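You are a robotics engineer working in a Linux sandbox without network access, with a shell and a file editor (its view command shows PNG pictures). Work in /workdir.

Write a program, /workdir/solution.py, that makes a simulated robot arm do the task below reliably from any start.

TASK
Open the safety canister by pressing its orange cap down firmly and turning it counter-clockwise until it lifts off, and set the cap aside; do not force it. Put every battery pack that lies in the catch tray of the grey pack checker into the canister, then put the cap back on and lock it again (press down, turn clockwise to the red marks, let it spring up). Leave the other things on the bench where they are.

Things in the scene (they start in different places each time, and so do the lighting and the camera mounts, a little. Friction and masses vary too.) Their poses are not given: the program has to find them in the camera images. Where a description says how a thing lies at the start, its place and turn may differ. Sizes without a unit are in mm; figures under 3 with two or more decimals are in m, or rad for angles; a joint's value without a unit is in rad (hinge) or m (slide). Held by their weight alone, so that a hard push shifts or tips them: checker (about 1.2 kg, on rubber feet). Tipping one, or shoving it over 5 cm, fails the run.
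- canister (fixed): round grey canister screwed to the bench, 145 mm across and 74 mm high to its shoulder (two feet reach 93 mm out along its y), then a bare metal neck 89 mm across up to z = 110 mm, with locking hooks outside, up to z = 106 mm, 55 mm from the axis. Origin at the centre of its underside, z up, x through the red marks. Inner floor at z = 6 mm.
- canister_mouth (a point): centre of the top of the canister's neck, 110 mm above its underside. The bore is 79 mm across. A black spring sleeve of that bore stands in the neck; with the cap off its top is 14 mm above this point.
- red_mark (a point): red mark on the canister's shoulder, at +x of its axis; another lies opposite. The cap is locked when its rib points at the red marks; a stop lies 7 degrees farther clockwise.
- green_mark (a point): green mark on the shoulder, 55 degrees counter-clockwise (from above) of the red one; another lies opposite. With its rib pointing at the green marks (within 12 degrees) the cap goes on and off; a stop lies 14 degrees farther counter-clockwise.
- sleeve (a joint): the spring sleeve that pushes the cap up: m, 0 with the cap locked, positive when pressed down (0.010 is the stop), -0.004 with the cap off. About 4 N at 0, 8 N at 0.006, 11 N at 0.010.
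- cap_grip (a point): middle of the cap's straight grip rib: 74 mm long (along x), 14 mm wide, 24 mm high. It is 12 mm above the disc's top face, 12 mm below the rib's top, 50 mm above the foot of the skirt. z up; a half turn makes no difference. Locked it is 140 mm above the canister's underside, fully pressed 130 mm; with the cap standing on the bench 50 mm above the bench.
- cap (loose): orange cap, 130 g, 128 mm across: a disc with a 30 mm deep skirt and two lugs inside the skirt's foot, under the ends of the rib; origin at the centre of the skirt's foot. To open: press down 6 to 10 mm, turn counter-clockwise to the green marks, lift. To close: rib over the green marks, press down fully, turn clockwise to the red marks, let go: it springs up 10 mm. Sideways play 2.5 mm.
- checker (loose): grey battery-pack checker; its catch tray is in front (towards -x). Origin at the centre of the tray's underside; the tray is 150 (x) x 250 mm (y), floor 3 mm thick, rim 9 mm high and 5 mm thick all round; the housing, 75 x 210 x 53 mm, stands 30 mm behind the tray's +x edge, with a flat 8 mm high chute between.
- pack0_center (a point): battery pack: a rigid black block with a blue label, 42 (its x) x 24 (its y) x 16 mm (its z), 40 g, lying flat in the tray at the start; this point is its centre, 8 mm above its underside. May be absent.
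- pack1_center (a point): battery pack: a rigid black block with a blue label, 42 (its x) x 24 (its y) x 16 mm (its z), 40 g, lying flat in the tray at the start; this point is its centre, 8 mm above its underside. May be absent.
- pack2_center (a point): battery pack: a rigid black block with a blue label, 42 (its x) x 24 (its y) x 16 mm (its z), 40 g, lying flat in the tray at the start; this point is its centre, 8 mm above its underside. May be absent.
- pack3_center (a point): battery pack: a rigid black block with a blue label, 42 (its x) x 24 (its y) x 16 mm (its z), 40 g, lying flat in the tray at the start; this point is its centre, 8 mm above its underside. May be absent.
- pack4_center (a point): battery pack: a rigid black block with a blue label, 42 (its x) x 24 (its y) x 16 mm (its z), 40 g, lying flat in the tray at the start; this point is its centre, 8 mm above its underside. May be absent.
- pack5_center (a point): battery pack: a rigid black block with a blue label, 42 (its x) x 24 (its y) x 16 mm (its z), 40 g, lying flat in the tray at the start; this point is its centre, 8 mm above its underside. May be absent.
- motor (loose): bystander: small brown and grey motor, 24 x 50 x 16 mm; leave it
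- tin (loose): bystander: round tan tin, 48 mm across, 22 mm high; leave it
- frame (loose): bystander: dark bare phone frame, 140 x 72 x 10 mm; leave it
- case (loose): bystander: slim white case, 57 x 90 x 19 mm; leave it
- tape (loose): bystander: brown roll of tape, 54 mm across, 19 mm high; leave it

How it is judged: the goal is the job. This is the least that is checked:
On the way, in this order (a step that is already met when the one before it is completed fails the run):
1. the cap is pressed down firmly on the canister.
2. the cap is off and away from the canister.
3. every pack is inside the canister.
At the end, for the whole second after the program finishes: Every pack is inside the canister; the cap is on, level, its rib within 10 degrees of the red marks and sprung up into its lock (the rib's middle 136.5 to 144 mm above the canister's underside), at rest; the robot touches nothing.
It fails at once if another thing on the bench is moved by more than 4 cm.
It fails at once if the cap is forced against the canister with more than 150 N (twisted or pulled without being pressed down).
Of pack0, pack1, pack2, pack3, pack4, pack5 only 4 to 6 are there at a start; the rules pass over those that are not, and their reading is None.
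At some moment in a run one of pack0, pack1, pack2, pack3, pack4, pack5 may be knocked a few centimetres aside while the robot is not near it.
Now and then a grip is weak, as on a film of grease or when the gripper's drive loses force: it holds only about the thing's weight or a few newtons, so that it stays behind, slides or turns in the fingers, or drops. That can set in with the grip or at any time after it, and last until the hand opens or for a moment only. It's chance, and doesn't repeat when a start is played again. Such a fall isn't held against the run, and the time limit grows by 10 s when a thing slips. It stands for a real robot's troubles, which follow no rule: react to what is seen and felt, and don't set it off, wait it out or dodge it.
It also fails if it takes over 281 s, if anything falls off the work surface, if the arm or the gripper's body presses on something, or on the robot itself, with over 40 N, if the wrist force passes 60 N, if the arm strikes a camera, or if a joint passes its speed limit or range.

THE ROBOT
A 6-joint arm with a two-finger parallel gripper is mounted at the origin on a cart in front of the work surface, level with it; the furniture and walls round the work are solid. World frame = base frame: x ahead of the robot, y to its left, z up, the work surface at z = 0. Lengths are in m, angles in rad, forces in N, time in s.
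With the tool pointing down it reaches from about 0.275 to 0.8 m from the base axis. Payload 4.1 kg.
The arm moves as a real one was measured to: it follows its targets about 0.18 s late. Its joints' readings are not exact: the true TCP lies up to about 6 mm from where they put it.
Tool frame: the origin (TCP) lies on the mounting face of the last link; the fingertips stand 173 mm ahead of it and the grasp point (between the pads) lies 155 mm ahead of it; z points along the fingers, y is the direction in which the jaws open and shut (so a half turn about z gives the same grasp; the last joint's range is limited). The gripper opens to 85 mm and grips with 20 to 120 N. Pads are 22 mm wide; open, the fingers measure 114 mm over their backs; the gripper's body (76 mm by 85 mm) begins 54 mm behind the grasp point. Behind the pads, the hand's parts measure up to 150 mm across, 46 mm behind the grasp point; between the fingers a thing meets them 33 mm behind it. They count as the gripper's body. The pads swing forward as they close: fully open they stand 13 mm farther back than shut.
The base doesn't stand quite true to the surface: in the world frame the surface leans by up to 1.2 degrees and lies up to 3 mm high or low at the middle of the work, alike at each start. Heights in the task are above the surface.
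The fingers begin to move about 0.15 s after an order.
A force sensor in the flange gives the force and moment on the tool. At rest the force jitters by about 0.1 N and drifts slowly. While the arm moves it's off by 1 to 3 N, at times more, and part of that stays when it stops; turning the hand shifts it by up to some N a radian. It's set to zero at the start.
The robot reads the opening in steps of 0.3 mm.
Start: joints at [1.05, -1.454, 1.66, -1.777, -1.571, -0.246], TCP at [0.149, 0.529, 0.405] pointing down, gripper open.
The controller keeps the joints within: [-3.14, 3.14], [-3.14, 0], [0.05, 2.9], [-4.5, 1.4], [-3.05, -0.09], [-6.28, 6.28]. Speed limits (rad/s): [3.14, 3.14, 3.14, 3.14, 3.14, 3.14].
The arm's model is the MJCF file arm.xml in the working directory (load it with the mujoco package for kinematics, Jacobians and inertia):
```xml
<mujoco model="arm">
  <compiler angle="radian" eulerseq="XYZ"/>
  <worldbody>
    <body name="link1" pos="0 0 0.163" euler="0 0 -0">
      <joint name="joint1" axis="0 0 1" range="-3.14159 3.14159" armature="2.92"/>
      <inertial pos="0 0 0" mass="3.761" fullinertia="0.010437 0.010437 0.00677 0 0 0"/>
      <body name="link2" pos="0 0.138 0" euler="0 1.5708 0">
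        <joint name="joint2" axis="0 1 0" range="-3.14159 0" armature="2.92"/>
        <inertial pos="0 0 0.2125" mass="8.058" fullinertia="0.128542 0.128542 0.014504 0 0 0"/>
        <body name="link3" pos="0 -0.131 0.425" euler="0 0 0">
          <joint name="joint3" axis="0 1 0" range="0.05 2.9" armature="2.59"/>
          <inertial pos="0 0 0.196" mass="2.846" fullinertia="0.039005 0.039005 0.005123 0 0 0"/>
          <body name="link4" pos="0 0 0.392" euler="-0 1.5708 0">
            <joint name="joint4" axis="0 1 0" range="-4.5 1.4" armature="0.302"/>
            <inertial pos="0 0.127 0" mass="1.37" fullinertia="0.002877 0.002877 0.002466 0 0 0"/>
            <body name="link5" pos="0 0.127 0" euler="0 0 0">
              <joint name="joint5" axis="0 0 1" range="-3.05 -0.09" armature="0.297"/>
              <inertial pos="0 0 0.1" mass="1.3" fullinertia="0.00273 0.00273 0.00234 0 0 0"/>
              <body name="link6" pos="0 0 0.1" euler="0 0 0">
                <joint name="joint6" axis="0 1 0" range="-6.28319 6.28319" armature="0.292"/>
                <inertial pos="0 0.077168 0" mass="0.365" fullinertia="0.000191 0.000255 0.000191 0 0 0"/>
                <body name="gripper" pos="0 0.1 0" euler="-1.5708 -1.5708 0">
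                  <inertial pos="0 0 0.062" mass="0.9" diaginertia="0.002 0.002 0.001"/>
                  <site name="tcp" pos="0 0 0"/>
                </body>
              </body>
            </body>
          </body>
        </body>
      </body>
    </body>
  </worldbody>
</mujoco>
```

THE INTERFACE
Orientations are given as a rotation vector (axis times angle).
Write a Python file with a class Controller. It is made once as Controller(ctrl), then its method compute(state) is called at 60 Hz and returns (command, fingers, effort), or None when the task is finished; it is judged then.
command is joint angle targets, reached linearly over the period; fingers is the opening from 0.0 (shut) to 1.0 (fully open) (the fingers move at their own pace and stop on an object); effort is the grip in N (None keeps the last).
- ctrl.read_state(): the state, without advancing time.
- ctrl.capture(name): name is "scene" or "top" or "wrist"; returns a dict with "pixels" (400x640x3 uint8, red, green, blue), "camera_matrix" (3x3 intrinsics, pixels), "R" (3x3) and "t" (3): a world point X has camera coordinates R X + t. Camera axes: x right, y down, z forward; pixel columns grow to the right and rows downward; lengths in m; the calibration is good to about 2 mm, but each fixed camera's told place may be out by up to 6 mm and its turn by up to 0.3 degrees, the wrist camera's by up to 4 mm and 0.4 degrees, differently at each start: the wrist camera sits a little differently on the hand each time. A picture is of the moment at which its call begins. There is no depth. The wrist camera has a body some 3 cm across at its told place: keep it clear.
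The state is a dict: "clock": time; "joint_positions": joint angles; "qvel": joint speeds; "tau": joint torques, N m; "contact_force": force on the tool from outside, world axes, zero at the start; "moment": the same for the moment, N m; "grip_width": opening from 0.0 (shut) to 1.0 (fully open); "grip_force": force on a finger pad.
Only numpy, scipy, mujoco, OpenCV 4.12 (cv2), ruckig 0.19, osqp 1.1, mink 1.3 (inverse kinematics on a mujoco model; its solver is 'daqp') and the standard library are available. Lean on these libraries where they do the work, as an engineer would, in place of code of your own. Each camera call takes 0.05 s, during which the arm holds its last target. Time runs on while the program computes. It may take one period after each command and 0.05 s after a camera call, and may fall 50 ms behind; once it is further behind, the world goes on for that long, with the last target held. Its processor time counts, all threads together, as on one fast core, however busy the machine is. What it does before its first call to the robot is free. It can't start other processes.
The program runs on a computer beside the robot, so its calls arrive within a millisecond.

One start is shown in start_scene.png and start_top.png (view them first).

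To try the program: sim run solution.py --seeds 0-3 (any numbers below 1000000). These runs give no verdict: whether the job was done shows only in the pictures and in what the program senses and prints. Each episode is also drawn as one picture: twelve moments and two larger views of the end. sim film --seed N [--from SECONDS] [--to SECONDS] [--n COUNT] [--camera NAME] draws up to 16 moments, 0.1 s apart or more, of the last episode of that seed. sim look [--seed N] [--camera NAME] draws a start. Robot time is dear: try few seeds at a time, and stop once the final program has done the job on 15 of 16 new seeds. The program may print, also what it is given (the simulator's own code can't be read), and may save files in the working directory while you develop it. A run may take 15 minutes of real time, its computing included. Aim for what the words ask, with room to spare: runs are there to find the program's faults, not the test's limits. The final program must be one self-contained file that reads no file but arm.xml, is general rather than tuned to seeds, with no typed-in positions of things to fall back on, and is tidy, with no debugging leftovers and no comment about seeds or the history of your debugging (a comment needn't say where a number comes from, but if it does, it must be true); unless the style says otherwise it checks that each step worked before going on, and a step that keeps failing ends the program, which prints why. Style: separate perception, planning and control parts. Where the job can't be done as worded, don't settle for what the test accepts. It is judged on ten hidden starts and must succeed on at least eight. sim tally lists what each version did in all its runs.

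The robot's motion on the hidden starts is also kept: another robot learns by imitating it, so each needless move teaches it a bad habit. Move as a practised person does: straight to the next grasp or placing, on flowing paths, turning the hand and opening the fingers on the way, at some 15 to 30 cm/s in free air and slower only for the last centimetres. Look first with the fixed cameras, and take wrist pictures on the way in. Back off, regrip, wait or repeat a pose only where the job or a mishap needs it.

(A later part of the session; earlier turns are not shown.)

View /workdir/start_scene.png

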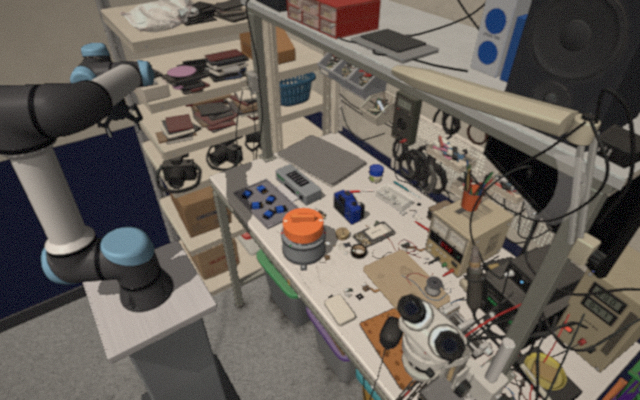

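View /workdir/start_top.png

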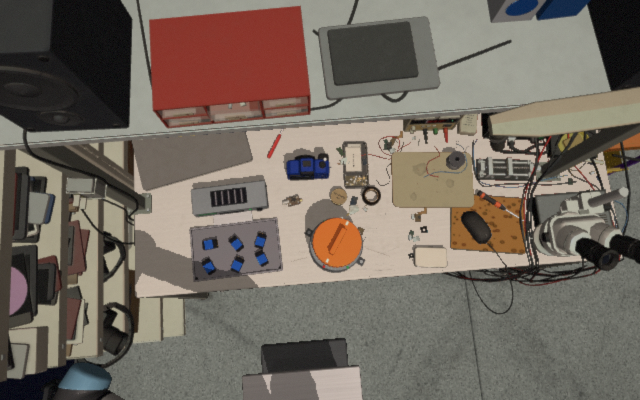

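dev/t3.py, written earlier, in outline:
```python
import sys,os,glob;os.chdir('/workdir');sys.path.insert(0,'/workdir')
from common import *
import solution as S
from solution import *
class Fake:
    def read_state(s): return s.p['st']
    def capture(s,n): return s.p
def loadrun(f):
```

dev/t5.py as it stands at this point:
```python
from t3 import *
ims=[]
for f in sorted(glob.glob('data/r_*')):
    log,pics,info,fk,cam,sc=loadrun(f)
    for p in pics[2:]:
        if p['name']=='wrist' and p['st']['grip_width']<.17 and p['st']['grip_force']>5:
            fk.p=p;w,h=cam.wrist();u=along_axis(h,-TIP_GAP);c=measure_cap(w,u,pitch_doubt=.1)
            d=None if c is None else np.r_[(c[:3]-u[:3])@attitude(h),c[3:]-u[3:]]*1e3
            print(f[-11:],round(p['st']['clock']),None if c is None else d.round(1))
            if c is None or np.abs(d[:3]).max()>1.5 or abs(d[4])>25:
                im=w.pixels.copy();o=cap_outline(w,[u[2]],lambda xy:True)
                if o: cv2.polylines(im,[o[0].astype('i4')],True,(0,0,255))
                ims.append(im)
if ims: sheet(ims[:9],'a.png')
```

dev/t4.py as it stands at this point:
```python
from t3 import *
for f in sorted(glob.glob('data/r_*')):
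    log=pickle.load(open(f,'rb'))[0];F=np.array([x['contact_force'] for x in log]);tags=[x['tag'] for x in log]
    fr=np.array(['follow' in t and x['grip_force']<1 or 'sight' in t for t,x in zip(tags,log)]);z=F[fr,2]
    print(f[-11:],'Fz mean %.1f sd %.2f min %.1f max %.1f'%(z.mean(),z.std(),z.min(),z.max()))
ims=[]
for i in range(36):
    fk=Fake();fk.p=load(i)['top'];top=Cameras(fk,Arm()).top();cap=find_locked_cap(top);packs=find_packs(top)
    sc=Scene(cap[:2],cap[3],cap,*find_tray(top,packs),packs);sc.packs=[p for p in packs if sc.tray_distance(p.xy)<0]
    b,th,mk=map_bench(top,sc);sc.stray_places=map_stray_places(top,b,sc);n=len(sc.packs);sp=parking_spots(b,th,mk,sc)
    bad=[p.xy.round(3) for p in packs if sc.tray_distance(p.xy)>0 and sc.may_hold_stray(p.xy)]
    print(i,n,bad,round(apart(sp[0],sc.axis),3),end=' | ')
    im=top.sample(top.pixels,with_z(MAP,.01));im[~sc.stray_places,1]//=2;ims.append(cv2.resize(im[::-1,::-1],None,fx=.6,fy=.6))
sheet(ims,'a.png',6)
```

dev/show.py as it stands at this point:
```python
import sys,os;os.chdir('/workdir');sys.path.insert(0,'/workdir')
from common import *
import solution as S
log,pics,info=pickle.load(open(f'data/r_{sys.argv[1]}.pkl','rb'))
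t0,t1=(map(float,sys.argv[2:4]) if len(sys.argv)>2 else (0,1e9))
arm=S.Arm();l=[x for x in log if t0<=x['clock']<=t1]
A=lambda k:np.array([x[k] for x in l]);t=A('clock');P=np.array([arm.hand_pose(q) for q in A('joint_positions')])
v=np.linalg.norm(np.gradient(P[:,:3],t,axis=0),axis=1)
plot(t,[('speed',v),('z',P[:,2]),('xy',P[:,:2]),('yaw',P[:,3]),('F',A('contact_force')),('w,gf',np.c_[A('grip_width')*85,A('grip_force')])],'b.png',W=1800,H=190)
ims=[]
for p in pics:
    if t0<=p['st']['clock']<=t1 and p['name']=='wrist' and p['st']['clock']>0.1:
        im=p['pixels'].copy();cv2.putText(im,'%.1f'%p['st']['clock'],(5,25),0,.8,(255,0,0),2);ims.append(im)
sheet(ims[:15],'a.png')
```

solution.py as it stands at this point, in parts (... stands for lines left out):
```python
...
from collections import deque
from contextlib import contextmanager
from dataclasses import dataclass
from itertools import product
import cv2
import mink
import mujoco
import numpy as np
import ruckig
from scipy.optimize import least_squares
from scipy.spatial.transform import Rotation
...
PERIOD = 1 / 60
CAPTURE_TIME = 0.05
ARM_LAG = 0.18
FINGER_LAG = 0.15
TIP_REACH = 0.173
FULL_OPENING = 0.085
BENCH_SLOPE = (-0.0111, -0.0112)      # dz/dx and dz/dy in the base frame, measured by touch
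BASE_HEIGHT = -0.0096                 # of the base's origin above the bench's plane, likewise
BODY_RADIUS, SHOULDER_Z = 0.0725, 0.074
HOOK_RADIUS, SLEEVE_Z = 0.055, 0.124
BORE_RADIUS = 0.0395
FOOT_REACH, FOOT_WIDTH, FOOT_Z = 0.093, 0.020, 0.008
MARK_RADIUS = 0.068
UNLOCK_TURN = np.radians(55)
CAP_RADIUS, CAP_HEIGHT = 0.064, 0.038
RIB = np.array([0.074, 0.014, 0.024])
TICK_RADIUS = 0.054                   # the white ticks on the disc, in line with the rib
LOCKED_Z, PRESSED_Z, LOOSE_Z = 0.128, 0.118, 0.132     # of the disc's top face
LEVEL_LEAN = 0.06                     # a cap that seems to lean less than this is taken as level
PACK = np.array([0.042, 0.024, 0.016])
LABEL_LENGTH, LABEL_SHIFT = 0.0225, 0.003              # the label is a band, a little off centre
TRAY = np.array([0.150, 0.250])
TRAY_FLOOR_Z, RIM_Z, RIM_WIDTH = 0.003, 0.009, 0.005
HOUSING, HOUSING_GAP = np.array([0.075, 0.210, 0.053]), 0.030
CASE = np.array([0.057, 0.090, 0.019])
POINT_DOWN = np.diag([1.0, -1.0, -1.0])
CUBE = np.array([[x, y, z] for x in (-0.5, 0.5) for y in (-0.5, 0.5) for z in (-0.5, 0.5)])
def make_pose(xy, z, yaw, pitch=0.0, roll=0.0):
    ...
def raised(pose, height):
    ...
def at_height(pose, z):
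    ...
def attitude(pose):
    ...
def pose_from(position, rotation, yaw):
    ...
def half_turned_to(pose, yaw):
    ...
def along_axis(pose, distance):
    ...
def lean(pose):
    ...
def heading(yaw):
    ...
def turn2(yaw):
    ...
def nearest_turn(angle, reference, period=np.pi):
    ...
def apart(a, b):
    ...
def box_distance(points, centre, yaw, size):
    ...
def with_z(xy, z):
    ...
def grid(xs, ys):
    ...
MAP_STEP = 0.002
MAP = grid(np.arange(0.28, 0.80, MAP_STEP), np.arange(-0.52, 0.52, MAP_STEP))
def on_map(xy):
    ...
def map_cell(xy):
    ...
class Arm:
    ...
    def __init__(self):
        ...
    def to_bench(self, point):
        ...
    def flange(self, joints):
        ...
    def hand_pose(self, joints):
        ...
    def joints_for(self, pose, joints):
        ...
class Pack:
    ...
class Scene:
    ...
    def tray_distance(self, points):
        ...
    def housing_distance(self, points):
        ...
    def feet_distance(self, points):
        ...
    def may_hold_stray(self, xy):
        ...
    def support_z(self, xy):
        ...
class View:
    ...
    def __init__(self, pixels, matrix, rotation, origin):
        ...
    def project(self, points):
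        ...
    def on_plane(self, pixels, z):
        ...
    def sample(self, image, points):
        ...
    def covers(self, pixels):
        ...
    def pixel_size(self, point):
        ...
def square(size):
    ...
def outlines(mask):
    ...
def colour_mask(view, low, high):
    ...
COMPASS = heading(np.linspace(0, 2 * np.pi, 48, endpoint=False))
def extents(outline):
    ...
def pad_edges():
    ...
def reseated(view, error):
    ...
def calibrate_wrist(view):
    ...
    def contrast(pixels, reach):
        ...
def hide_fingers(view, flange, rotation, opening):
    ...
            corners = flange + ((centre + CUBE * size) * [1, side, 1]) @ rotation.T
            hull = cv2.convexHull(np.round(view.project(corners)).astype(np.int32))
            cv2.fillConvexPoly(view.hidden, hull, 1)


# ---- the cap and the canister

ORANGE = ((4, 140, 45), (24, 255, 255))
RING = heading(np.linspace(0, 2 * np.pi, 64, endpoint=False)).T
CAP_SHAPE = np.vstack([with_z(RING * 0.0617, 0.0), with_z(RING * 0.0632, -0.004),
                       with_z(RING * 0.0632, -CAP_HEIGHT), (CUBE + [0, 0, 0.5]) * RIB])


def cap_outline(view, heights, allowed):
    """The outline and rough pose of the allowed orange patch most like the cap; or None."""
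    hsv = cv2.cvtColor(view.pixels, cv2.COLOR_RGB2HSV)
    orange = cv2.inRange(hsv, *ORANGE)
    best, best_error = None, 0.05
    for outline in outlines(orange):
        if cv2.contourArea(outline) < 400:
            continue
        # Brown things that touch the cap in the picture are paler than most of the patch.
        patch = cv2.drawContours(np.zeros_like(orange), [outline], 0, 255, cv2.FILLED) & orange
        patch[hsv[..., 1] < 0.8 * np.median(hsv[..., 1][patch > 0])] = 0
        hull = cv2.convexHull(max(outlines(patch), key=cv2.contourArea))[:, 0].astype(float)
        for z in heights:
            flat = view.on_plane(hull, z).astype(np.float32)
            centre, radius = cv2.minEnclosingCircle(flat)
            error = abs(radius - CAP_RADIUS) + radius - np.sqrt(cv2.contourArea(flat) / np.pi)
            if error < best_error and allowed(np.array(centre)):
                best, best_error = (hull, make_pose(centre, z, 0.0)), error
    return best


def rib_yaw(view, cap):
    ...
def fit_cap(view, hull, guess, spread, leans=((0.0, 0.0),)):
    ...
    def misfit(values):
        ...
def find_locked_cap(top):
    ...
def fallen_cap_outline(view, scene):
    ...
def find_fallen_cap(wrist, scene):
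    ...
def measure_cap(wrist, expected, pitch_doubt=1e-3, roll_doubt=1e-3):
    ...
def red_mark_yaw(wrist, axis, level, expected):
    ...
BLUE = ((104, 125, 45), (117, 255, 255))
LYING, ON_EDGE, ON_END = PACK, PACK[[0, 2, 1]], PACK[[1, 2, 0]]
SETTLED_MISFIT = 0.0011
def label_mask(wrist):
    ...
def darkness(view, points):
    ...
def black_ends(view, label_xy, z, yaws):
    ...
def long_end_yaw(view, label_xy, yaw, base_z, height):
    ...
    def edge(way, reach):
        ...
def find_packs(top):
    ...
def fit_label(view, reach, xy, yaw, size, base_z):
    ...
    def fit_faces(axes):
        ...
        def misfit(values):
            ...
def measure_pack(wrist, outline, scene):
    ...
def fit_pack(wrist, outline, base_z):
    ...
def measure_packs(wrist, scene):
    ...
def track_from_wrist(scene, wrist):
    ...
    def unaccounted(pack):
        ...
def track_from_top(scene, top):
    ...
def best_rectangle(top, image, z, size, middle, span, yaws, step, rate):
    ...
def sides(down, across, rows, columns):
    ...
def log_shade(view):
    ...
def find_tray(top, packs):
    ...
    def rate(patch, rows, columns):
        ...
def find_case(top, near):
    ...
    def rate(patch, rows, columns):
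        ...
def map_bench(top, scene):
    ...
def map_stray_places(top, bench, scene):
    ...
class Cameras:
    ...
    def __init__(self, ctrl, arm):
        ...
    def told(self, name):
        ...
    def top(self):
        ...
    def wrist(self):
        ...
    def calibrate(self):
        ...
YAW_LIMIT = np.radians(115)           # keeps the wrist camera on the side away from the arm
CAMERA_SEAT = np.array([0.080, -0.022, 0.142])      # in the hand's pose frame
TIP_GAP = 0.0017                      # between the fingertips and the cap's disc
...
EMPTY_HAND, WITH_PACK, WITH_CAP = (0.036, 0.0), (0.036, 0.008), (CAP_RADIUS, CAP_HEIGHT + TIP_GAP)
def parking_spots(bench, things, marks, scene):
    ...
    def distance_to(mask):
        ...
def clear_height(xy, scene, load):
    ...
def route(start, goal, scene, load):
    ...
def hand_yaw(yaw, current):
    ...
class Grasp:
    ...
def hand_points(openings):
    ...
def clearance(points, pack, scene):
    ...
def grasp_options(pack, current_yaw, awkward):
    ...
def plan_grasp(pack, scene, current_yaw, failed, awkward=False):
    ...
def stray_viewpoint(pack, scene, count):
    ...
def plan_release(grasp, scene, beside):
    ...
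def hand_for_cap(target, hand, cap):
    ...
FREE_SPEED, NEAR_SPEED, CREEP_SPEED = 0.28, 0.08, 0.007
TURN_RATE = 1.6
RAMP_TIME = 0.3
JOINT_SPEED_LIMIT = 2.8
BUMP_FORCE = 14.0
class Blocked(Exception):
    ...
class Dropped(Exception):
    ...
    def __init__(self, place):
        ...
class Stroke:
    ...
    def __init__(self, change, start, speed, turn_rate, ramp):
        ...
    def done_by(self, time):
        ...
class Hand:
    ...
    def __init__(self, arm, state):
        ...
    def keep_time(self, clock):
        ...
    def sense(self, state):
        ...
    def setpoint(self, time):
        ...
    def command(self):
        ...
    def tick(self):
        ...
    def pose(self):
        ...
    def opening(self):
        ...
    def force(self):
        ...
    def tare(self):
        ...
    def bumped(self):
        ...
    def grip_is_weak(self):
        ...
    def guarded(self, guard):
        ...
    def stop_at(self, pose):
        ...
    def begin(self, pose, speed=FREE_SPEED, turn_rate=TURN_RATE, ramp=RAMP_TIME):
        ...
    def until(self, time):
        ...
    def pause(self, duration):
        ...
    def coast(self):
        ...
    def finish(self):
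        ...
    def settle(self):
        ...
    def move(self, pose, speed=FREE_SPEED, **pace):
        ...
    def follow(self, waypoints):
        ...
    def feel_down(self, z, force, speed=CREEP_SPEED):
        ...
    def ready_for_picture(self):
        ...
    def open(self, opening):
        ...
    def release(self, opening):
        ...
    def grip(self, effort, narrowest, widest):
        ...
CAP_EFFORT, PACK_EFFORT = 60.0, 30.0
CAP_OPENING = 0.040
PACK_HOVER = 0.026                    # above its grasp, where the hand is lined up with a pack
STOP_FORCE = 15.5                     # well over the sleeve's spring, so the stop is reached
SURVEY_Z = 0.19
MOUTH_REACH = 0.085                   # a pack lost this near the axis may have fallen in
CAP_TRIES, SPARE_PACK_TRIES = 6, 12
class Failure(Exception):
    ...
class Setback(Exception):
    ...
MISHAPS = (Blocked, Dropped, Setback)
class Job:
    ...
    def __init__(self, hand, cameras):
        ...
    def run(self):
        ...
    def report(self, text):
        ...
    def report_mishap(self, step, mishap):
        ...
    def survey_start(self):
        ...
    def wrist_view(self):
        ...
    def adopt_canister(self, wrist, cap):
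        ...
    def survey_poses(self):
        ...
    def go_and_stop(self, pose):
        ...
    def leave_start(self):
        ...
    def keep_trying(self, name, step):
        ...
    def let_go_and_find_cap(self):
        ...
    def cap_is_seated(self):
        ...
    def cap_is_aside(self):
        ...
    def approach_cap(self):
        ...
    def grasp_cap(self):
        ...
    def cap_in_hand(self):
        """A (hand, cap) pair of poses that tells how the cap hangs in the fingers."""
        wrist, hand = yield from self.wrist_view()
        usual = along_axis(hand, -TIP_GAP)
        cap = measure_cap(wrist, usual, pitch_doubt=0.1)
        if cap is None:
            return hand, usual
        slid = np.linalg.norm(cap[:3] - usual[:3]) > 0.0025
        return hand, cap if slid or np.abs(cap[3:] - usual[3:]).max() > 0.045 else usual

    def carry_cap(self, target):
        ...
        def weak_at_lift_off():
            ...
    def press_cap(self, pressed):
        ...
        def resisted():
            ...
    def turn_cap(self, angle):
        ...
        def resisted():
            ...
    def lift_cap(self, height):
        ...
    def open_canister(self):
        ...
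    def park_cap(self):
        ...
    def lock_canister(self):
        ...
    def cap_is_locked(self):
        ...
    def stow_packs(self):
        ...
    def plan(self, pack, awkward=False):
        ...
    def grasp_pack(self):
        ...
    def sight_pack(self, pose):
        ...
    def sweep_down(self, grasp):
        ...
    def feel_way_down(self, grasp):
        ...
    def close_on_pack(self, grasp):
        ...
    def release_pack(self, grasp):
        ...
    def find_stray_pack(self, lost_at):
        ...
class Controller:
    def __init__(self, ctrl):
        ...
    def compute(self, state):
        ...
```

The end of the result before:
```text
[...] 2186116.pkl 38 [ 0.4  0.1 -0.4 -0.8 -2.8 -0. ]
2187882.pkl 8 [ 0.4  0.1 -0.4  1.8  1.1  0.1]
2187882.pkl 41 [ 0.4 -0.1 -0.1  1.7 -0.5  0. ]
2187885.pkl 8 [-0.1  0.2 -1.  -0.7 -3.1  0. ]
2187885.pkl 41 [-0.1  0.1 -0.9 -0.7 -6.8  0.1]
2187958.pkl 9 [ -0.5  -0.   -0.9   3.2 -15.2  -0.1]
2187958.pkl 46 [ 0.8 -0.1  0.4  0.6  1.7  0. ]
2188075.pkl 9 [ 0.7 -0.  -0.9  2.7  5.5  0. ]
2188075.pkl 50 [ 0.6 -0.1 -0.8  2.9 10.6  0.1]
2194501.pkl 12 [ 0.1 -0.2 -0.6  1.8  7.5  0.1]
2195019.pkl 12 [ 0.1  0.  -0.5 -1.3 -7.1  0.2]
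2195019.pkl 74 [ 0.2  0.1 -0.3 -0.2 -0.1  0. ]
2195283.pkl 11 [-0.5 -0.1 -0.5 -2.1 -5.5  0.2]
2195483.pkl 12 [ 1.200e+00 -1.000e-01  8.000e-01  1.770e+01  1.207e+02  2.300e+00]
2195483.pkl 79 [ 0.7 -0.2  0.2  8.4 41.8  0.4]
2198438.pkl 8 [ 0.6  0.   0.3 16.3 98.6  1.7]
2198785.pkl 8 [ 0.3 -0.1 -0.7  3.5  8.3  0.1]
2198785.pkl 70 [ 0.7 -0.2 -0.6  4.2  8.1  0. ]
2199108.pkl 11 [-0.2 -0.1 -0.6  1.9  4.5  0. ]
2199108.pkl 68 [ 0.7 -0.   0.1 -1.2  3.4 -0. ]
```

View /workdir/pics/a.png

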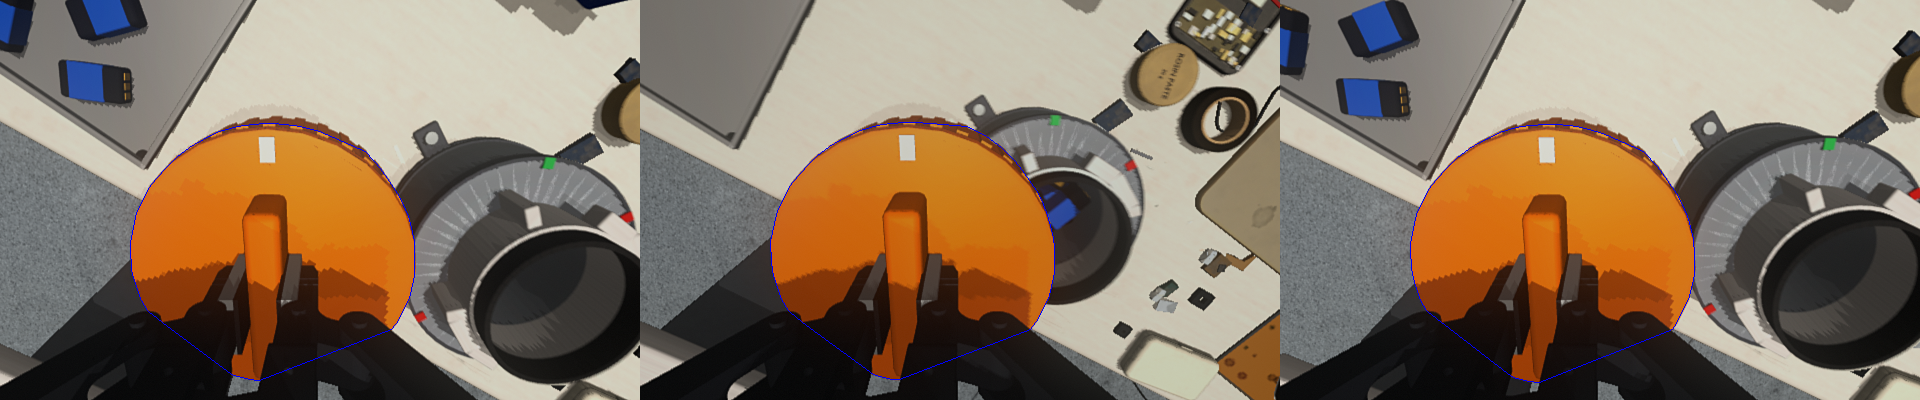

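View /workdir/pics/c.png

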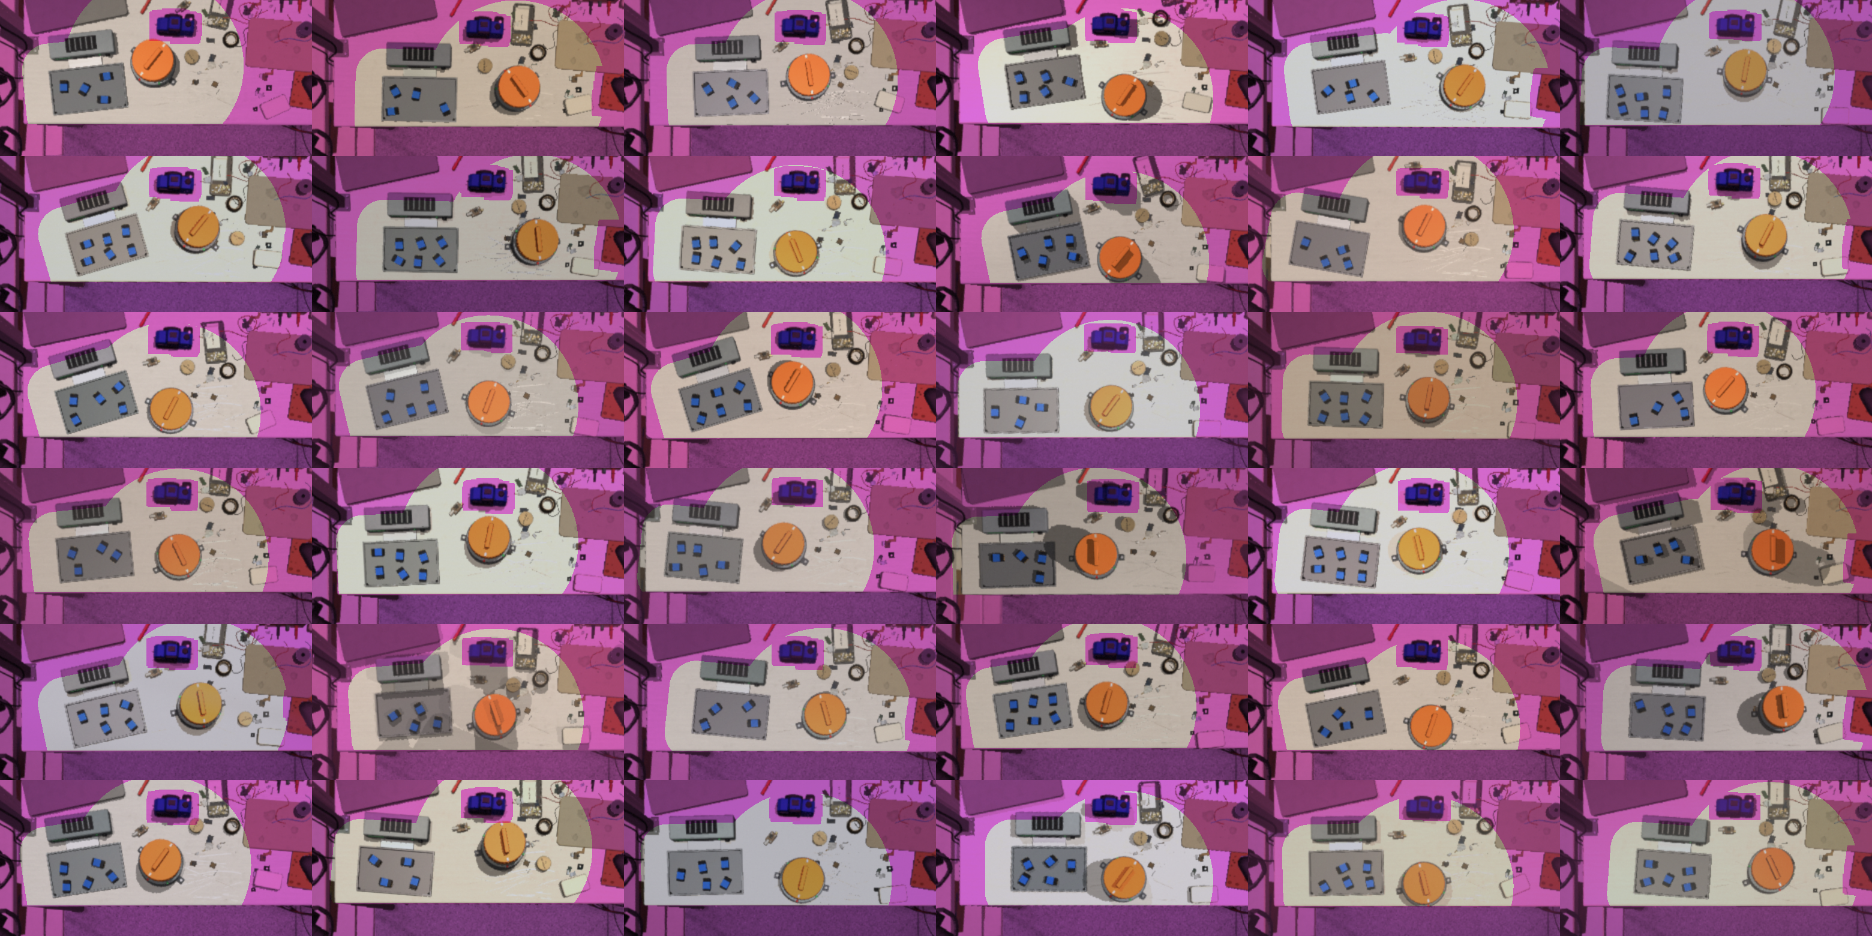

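```bash
cd /workdir/dev; python - <<'E'
from t3 import *
np.set_printoptions(linewidth=220)
log,pics,info,fk,cam,sc=loadrun('data/r_2198438.pkl')
p=[p for p in pics if p['name']=='wrist' and p['st']['grip_width']<.17][0]
h=cv2.cvtColor(p['pixels'],cv2.COLOR_RGB2HSV)
for c in (275,310,345): print(h[112:150:2,c].T)
print(h[250,124:138].T, h[250,408:420].T)
p=pickle.load(open('data/ex_17.pkl','rb'))[1][3];h=cv2.cvtColor(p['pixels'],cv2.COLOR_RGB2HSV)
print(h[94:140:2,285].T);print(h[165,390:450:3].T)
for f in sorted(glob.glob('data/r_*'))[:10]:
    pics=pickle.load(open(f,'rb'))[1];p=[p for p in pics if p['name']=='wrist' and p['st']['grip_width']<.17]
    if p: h=cv2.cvtColor(p[0]['pixels'],cv2.COLOR_RGB2HSV);print(f,np.percentile(h[170:260,170:380].reshape(-1,3),[20,50,95],axis=0).T.tolist())
E
```

```text
Traceback (most recent call last):
  File "<stdin>", line 1, in <module>
  File "/workdir/dev/t3.py", line 2, in <module>
    from common import *
ModuleNotFoundError: No module named 'common'
```

```bash
cd /workdir/dev; export PYTHONPATH=/workdir/dev; python - <<'E'
from t3 import *
np.set_printoptions(linewidth=220)
log,pics,info,fk,cam,sc=loadrun('data/r_2198438.pkl')
p=[p for p in pics if p['name']=='wrist' and p['st']['grip_width']<.17][0]
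h=cv2.cvtColor(p['pixels'],cv2.COLOR_RGB2HSV)
for c in (275,310,345): print(h[112:150:2,c].T)
print(h[250,124:138].T, h[250,408:420].T)
p=pickle.load(open('data/ex_17.pkl','rb'))[1][3];h=cv2.cvtColor(p['pixels'],cv2.COLOR_RGB2HSV)
print(h[94:140:2,285].T);print(h[165,390:450:3].T)
for f in sorted(glob.glob('data/r_*'))[:10]:
    pics=pickle.load(open(f,'rb'))[1];p=[p for p in pics if p['name']=='wrist' and p['st']['grip_width']<.17]
    if p: h=cv2.cvtColor(p[0]['pixels'],cv2.COLOR_RGB2HSV);print(f,np.percentile(h[170:260,170:380].reshape(-1,3),[20,50,95],axis=0).T.tolist())
E
```

```text
Traceback (most recent call last):
  File "<stdin>", line 1, in <module>
  File "/workdir/dev/t3.py", line 2, in <module>
    from common import *
  File "/workdir/dev/common.py", line 1, in <module>
    import numpy as np, cv2, pickle, mujoco
ModuleNotFoundError: No module named 'cv2'
```

```bash
cd /workdir/dev; cat > t6.py <<'E'
from t3 import *
np.set_printoptions(linewidth=220)
log,pics,info,fk,cam,sc=loadrun('data/r_2198438.pkl')
p=[p for p in pics if p['name']=='wrist' and p['st']['grip_width']<.17][0]
h=cv2.cvtColor(p['pixels'],cv2.COLOR_RGB2HSV)
for c in (275,310,345): print(h[112:150:2,c].T)
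print(h[250,124:138].T, h[250,408:420].T)
p=pickle.load(open('data/ex_17.pkl','rb'))[1][3];h=cv2.cvtColor(p['pixels'],cv2.COLOR_RGB2HSV)
print(h[94:140:2,285].T);print(h[165,390:450:3].T)
for f in sorted(glob.glob('data/r_*'))[:10]:
    pics=pickle.load(open(f,'rb'))[1];p=[p for p in pics if p['name']=='wrist' and p['st']['grip_width']<.17]
    if p: h=cv2.cvtColor(p[0]['pixels'],cv2.COLOR_RGB2HSV);print(f,np.percentile(h[170:260,170:380].reshape(-1,3),[20,50,95],axis=0).T.tolist())
E
python t6.py
```

```text
[[ 19  18  20  11  10   9  11  12  10  13  17  17  17  17  17  17  15  17  17]
 [ 36  38  35 163 169 166 156 156 178 196 195 196 198 207 204 206 211 204 204]
 [203 203 205 125 121 121 103 106 126 182 218 215 216 214 215 215 215 216 214]]
[[ 24  22  19  18  19  19  12  10  10  10  11  10  15  18  18  18  18  18  17]
 [ 29  31  33  38  36  34 119 173 170 172 167 189 195 194 196 194 197 197 198]
 [214 215 211 203 204 210 142 121 123 123 113 150 191 217 215 216 215 216 215]]
[[ 25  24  21  22  22  20  20  22  23  22  25  26  15  10  10   9  15  16  10]
 [ 27  29  31  31  30  32  33  31  30  30  29  26  77 181 173 171 191 196 189]
 [215 214 215 215 215 214 215 214 214 214 214 218 173 120 122 118 180 219 146]]
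[[120 120 150 120  98 111   9  12  12  13  13  13  13  13]
 [  2   2   2   2   9  16 198 237 227 226 225 226 229 225]
 [123 122 112 113 120 109 116 217 216 213 213 213 212 212]] [[ 15  15  15  15  14  14  11 120   0  10   9  13]
 [224 225 227 227 229 231 172   6   4  11  13  13]
 [213 213 212 213 215 215 154 134 134 134 135 134]]
[[ 20  21  19  19  19  20  21  21  21  22  17  16  16  16  16  11  11  11  11  11  11  12  12]
 [ 33  30  30  33  33  29  32  30  29  28  52 148 158 142 147 215 239 242 243 240 246 241 238]
 [162 161 159 161 161 158 160 161 165 165 103  55  58  61  64  76  81  81  82  84 109 197 211]]
[[ 18  21  20  20  16  16  16  16  16  16  16  16  16  16  15  16  16  16  16  16]
 [ 30  29  28  28 130 162 143 146 148 149 147 142 147 145 144 127 113 108 131 149]
 [168 166 162 164  45  60  89  89  88  89  87  88  87  88  87  84  79  80  84  89]]
data/r_2186116.pkl [[13.0, 13.0, 13.0], [239.0, 244.0, 249.0], [238.0, 239.0, 240.0]]
data/r_2187882.pkl [[11.0, 14.0, 15.0], [233.0, 239.0, 245.0], [155.0, 232.0, 233.0]]
data/r_2187885.pkl [[11.0, 11.0, 16.0], [236.0, 237.0, 241.0], [130.0, 131.0, 253.0]]
data/r_2187958.pkl [[11.0, 15.0, 18.0], [225.0, 239.0, 246.0], [147.0, 246.0, 246.0]]
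data/r_2188075.pkl [[11.0, 11.0, 18.0], [224.0, 241.0, 246.0], [165.0, 197.0, 242.0]]
data/r_2194501.pkl [[11.0, 12.0, 18.0], [237.0, 241.0, 247.0], [104.0, 154.0, 238.0]]
data/r_2195019.pkl [[15.0, 16.0, 18.0], [238.0, 242.0, 248.0], [178.0, 178.0, 179.0]]
data/r_2195283.pkl [[14.0, 15.0, 15.0], [241.0, 246.0, 250.0], [226.0, 226.0, 227.0]]
```

```bash
cd /workdir; sed -i 's/< 0.8 \* np.median(hsv/< 0.7 * np.median(hsv/; s/ORANGE = ((4, 140, 45)/ORANGE = ((4, 132, 45)/; s/np.abs(cap\[3:\] - usual\[3:\]).max() > 0.045/np.abs(cap[3:] - usual[3:]).max() > LEVEL_LEAN/' solution.py; cd dev; python t5.py | awk '{print}' | tail -8; python t4.py | tail -1 | cut -c1-200; cd ..; python dev/mk.py dev/inj_cap.py dev/inj_pack.py; sim run dev/rec.py --seeds 9-12 | grep -v "feel True from 12"
```

```text
2195283.pkl 11 [-0.5 -0.2 -0.3 -1.6 -7.9  0.2]
2195483.pkl 12 [-0.1 -0.3  0.8  3.3 -5.2  0. ]
2195483.pkl 79 [ 0.1 -0.3  0.3  2.5 -3.6  0. ]
2198438.pkl 8 [-0.4 -0.1  0.6  3.9  7.6  0.1]
2198785.pkl 8 [ 0.5 -0.2 -0.5  5.5 10.9  0.1]
2198785.pkl 70 [ 0.7 -0.2 -0.4  3.3  5.5  0. ]
2199108.pkl 11 [-0.1 -0.1 -0.5  2.1  2.  -0. ]
2199108.pkl 68 [ 0.7 -0.1  0.3 -0.9 -0.1  0. ]
0 4 [] 0.189 | 1 4 [] 0.53 | 2 4 [] 0.161 | 3 5 [] 0.159 | 4 4 [] 0.157 | 5 6 [] 0.19 | 6 6 [] 0.162 | 7 6 [] 0.174 | 8 6 [] 0.189 | 9 5 [] 0.187 | 10 4 [] 0.152 | 11 6 [] 0.159 | 12 5 [] 0.174 | 13 5
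seed 9: ran (79.66 s, 0.24 s of it while the program computed)
  peaks (forces smoothed over 0.04 s; joint_speed as a share of its limit): {'wrist_N': 20.64, 'joint_speed': 0.52}
  printed:
       0.0 s  6 packs lie in the tray
       feel True from 42.8 moved 3.0
       9.8 s  the cap is off and set aside
       INJECT pack 13.7 d 138 z 141
      14.1 s  could not stow a pack: dropped
       grasp d=127 [0.042 0.016 0.024] 0 True w 16 sh 0 [39.  0.] score 13.0
       feel False from 36.1 moved 24.0
       INJECT pack 21.5 d 127 z 63
      21.9 s  could not stow a pack: dropped
       grasp d=120 [0.042 0.024 0.016] 0 True w 24 sh 0 [40.  0.] score 12.8
       feel False from 28.1 moved 24.0
       INJECT pack 29.4 d 118 z 104
      29.8 s  could not stow a pack: dropped
       grasp d=128 [0.042 0.024 0.016] 0 True w 24 sh 0 [-22.  18.] score 10.2
       feel False from 28.1 moved 21.6
      66.2 s  every pack is in the canister
       INJECT lock_canister 69.3 d 160 z 79
      69.7 s  could not lock the canister: dropped
       fallen [448. -10.  40. 539.   0.  -0.]
      78.2 s  the cap is locked
    rec 2203738
    level 0.1 shift [-3.5 -7.3] cap dz 0.6 dyaw 0.1 dxy 0.4
seed 10: ran (64.68 s, 0.15 s of it while the program computed)
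  peaks (forces smoothed over 0.04 s; joint_speed as a share of its limit): {'wrist_N': 20.29, 'joint_speed': 0.51}
  printed:
       0.0 s  4 packs lie in the tray
       feel True from 43.4 moved 2.9
       9.2 s  the cap is off and set aside
       INJECT pack 12.9 d 127 z 144
      13.3 s  could not stow a pack: dropped
       grasp d=137 [0.042 0.024 0.016] 1 True w 24 sh -8 [15.  0.] score 9.8
       feel False from 28.7 moved 24.0
       INJECT pack 21.3 d 98 z 146
      21.8 s  could not stow a pack: dropped
       grasp d=138 [0.042 0.016 0.024] 1 True w 16 sh 0 [-42.   0.] score 11.8
       feel False from 36.7 moved 24.0
       INJECT pack 31.2 d 109 z 141
      31.6 s  could not stow a pack: dropped
      53.0 s  every pack is in the canister
       INJECT lock_canister 56.9 d 42 z 186
      57.2 s  could not lock the canister: dropped
       fallen [552. -72. 132. 464.  -0.   0.]
      63.3 s  the cap is locked
    rec 2202917
    level 0.7 shift [ 2.7 -5.9] cap dz -0.0 dyaw 0.1 dxy 0.7
seed 11: ran (62.9 s, 0.23 s of it while the program computed)
  peaks (forces smoothed over 0.04 s; joint_speed as a share of its limit): {'wrist_N': 24.01, 'joint_speed': 0.35}
  printed:
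       0.0 s  5 packs lie in the tray
       feel True from 44.3 moved 3.2
       9.2 s  the cap is off and set aside
       INJECT pack 12.9 d 174 z 63
      13.3 s  could not stow a pack: dropped
       INJECT pack 17.0 d 130 z 123
      17.4 s  could not stow a pack: dropped
       INJECT pack 21.6 d 149 z 128
      22.0 s  could not stow a pack: dropped
       grasp d=176 [0.042 0.024 0.016] 5 False w 24 sh 0 [75.  0.] score 13.3
       feel False from 32.6 moved 24.0
      48.2 s  every pack is in the canister
      50.9 s  could not lock the canister: blocked
       fallen [ 498. -281.   38.  270.    0.    0.]
       INJECT lock_canister 54.9 d 27 z 186
      55.3 s  could not lock the canister: dropped
       fallen [461. -96. 132. 266.   0.   0.]
      61.5 s  the cap is locked
    rec 2203436
    level 1.6 shift [10.8 -4.7] cap dz -0.7 dyaw -0.0 dxy 0.4
seed 12: ran (67.7 s, 0.18 s of it while the program computed)
  peaks (forces smoothed over 0.04 s; joint_speed as a share of its limit): {'wrist_N': 20.83, 'joint_speed': 0.65}
  printed:
       0.0 s  5 packs lie in the tray
       feel True from 43.2 moved 3.2
       9.2 s  the cap is off and set aside
       INJECT pack 13.0 d 127 z 119
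      13.4 s  could not stow a pack: dropped
       grasp d=150 [0.042 0.024 0.016] 1 True w 24 sh 0 [ 46. -35.] score 9.1
       feel True from 28.5 moved 16.8
       INJECT pack 20.5 d 145 z 63
      20.9 s  could not stow a pack: dropped
       grasp d=111 [0.042 0.024 0.016] 1 True w 24 sh 0 [55. 35.] score 9.2
       feel False from 28.5 moved 18.7
       INJECT pack 28.2 d 111 z 61
      28.6 s  could not stow a pack: dropped
       grasp d=95 [0.042 0.016 0.024] 1 True w 42 sh 0 [108.  18.] score 2.8
       feel False from 36.5 moved 19.5
      55.9 s  every pack is in the canister
       INJECT lock_canister 59.9 d 9 z 180
      60.3 s  could not lock the canister: blocked
       fallen [467. -57. 132. 507.   0.   0.]
      66.3 s  the cap is locked
    rec 2203069
    level 0.5 shift [ 2.4 -7. ] cap dz 0.1 dyaw 0.0 dxy 0.4
seed 9 drawn, picture: /workdir/pics/film_60_9.png
seed 10 drawn, picture: /workdir/pics/film_60_10.png
seed 11 drawn, picture: /workdir/pics/film_60_11.png
seed 12 drawn, picture: /workdir/pics/film_60_12.png
4 run
```

```bash
cd /workdir/dev; python show.py 2203436 48 53.5; cat > t7.py <<'E'
from t3 import *
log=pickle.load(open('data/r_2203436.pkl','rb'))[0]
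for x in log:
    if 50.45<x['clock']<50.95: print(round(x['clock'],2),x['tag'],x['contact_force'].round(1),round(x['grip_width']*85,1),(Arm().hand_pose(x['joint_positions'])[2]*1e3).round(1))
E
python t7.py
```

View /workdir/pics/a.png

```text
50.47 keep_trying/lock_canister/grasp_cap/grip/tick [-3.8  3.4 17.1] 34.2 36.6
50.48 keep_trying/lock_canister/grasp_cap/grip/tick [-3.1  5.4 17.8] 32.0 36.8
50.5 keep_trying/lock_canister/grasp_cap/grip/tick [-4.   7.3 22.4] 29.5 36.9
50.52 keep_trying/lock_canister/grasp_cap/grip/tick [-3.8  8.3 25.2] 26.9 37.1
50.53 keep_trying/lock_canister/grasp_cap/grip/tick [-3.7  8.4 25.5] 24.4 37.2
50.55 keep_trying/lock_canister/grasp_cap/grip/tick [-3.4  8.8 25.8] 22.2 37.4
50.57 keep_trying/lock_canister/grasp_cap/grip/tick [ 0.9 -4.2 15.3] 19.6 37.5
50.58 keep_trying/lock_canister/grasp_cap/grip/tick [ 0.1 -4.2 17.1] 17.1 37.6
50.6 keep_trying/lock_canister/grasp_cap/grip/tick [ 0.4 -4.6 16.7] 14.6 37.7
50.62 keep_trying/lock_canister/grasp_cap/grip/tick [-4.9  3.9 21.9] 12.9 37.7
50.63 keep_trying/lock_canister/grasp_cap/grip/tick [-3.4  2.  25.9] 12.9 37.8
50.65 keep_trying/lock_canister/grasp_cap/grip/tick [-2.8  1.3 23.7] 12.9 37.8
50.67 keep_trying/lock_canister/grasp_cap/grip/tick [-2.2  1.6 22.9] 12.9 37.8
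50.68 keep_trying/lock_canister/carry_cap/follow/move/coast/until/tick [-2.6  1.4 23.2] 12.9 37.8
50.7 keep_trying/lock_canister/carry_cap/follow/move/coast/until/tick [-2.2  1.4 23.3] 12.9 37.8
50.72 keep_trying/lock_canister/carry_cap/follow/move/coast/until/tick [-2.5  1.1 23.2] 12.9 37.8
50.73 keep_trying/lock_canister/carry_cap/follow/move/coast/until/tick [-2.4  1.3 23.2] 12.9 37.8
50.75 keep_trying/lock_canister/carry_cap/follow/move/coast/until/tick [-2.5  1.4 23.2] 12.9 37.8
50.77 keep_trying/lock_canister/carry_cap/follow/move/coast/until/tick [-2.4  1.1 23. ] 12.9 37.8
50.78 keep_trying/lock_canister/carry_cap/follow/move/coast/until/tick [-2.2  1.  22.3] 12.9 37.8
50.8 keep_trying/lock_canister/carry_cap/follow/move/coast/until/tick [-1.7  0.3 20.1] 12.9 37.8
50.82 keep_trying/lock_canister/carry_cap/follow/move/coast/until/tick [-0.3 -0.6 17.6] 12.9 37.8
50.83 keep_trying/lock_canister/carry_cap/follow/move/coast/until/tick [ 1.2 -1.5 13.3] 12.9 37.9
50.85 keep_trying/lock_canister/carry_cap/follow/move/coast/until/tick [ 0.4 -1.  10.3] 12.9 37.9
50.87 keep_trying/lock_canister/carry_cap/follow/move/coast/until/tick [-0.  -0.6  6.9] 12.9 38.0
50.88 keep_trying/lock_canister/carry_cap/follow/move/coast/until/tick [-1.4  0.3  1. ] 12.9 38.1
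50.9 keep_trying/let_go_and_find_cap/release/tick [-1.8  0.9 -1.3] 12.9 38.2
50.92 keep_trying/let_go_and_find_cap/release/tick [-2.4  1.4 -2.9] 12.9 38.5
50.93 keep_trying/let_go_and_find_cap/release/tick [-2.2  1.4 -2.7] 12.9 39.0
```

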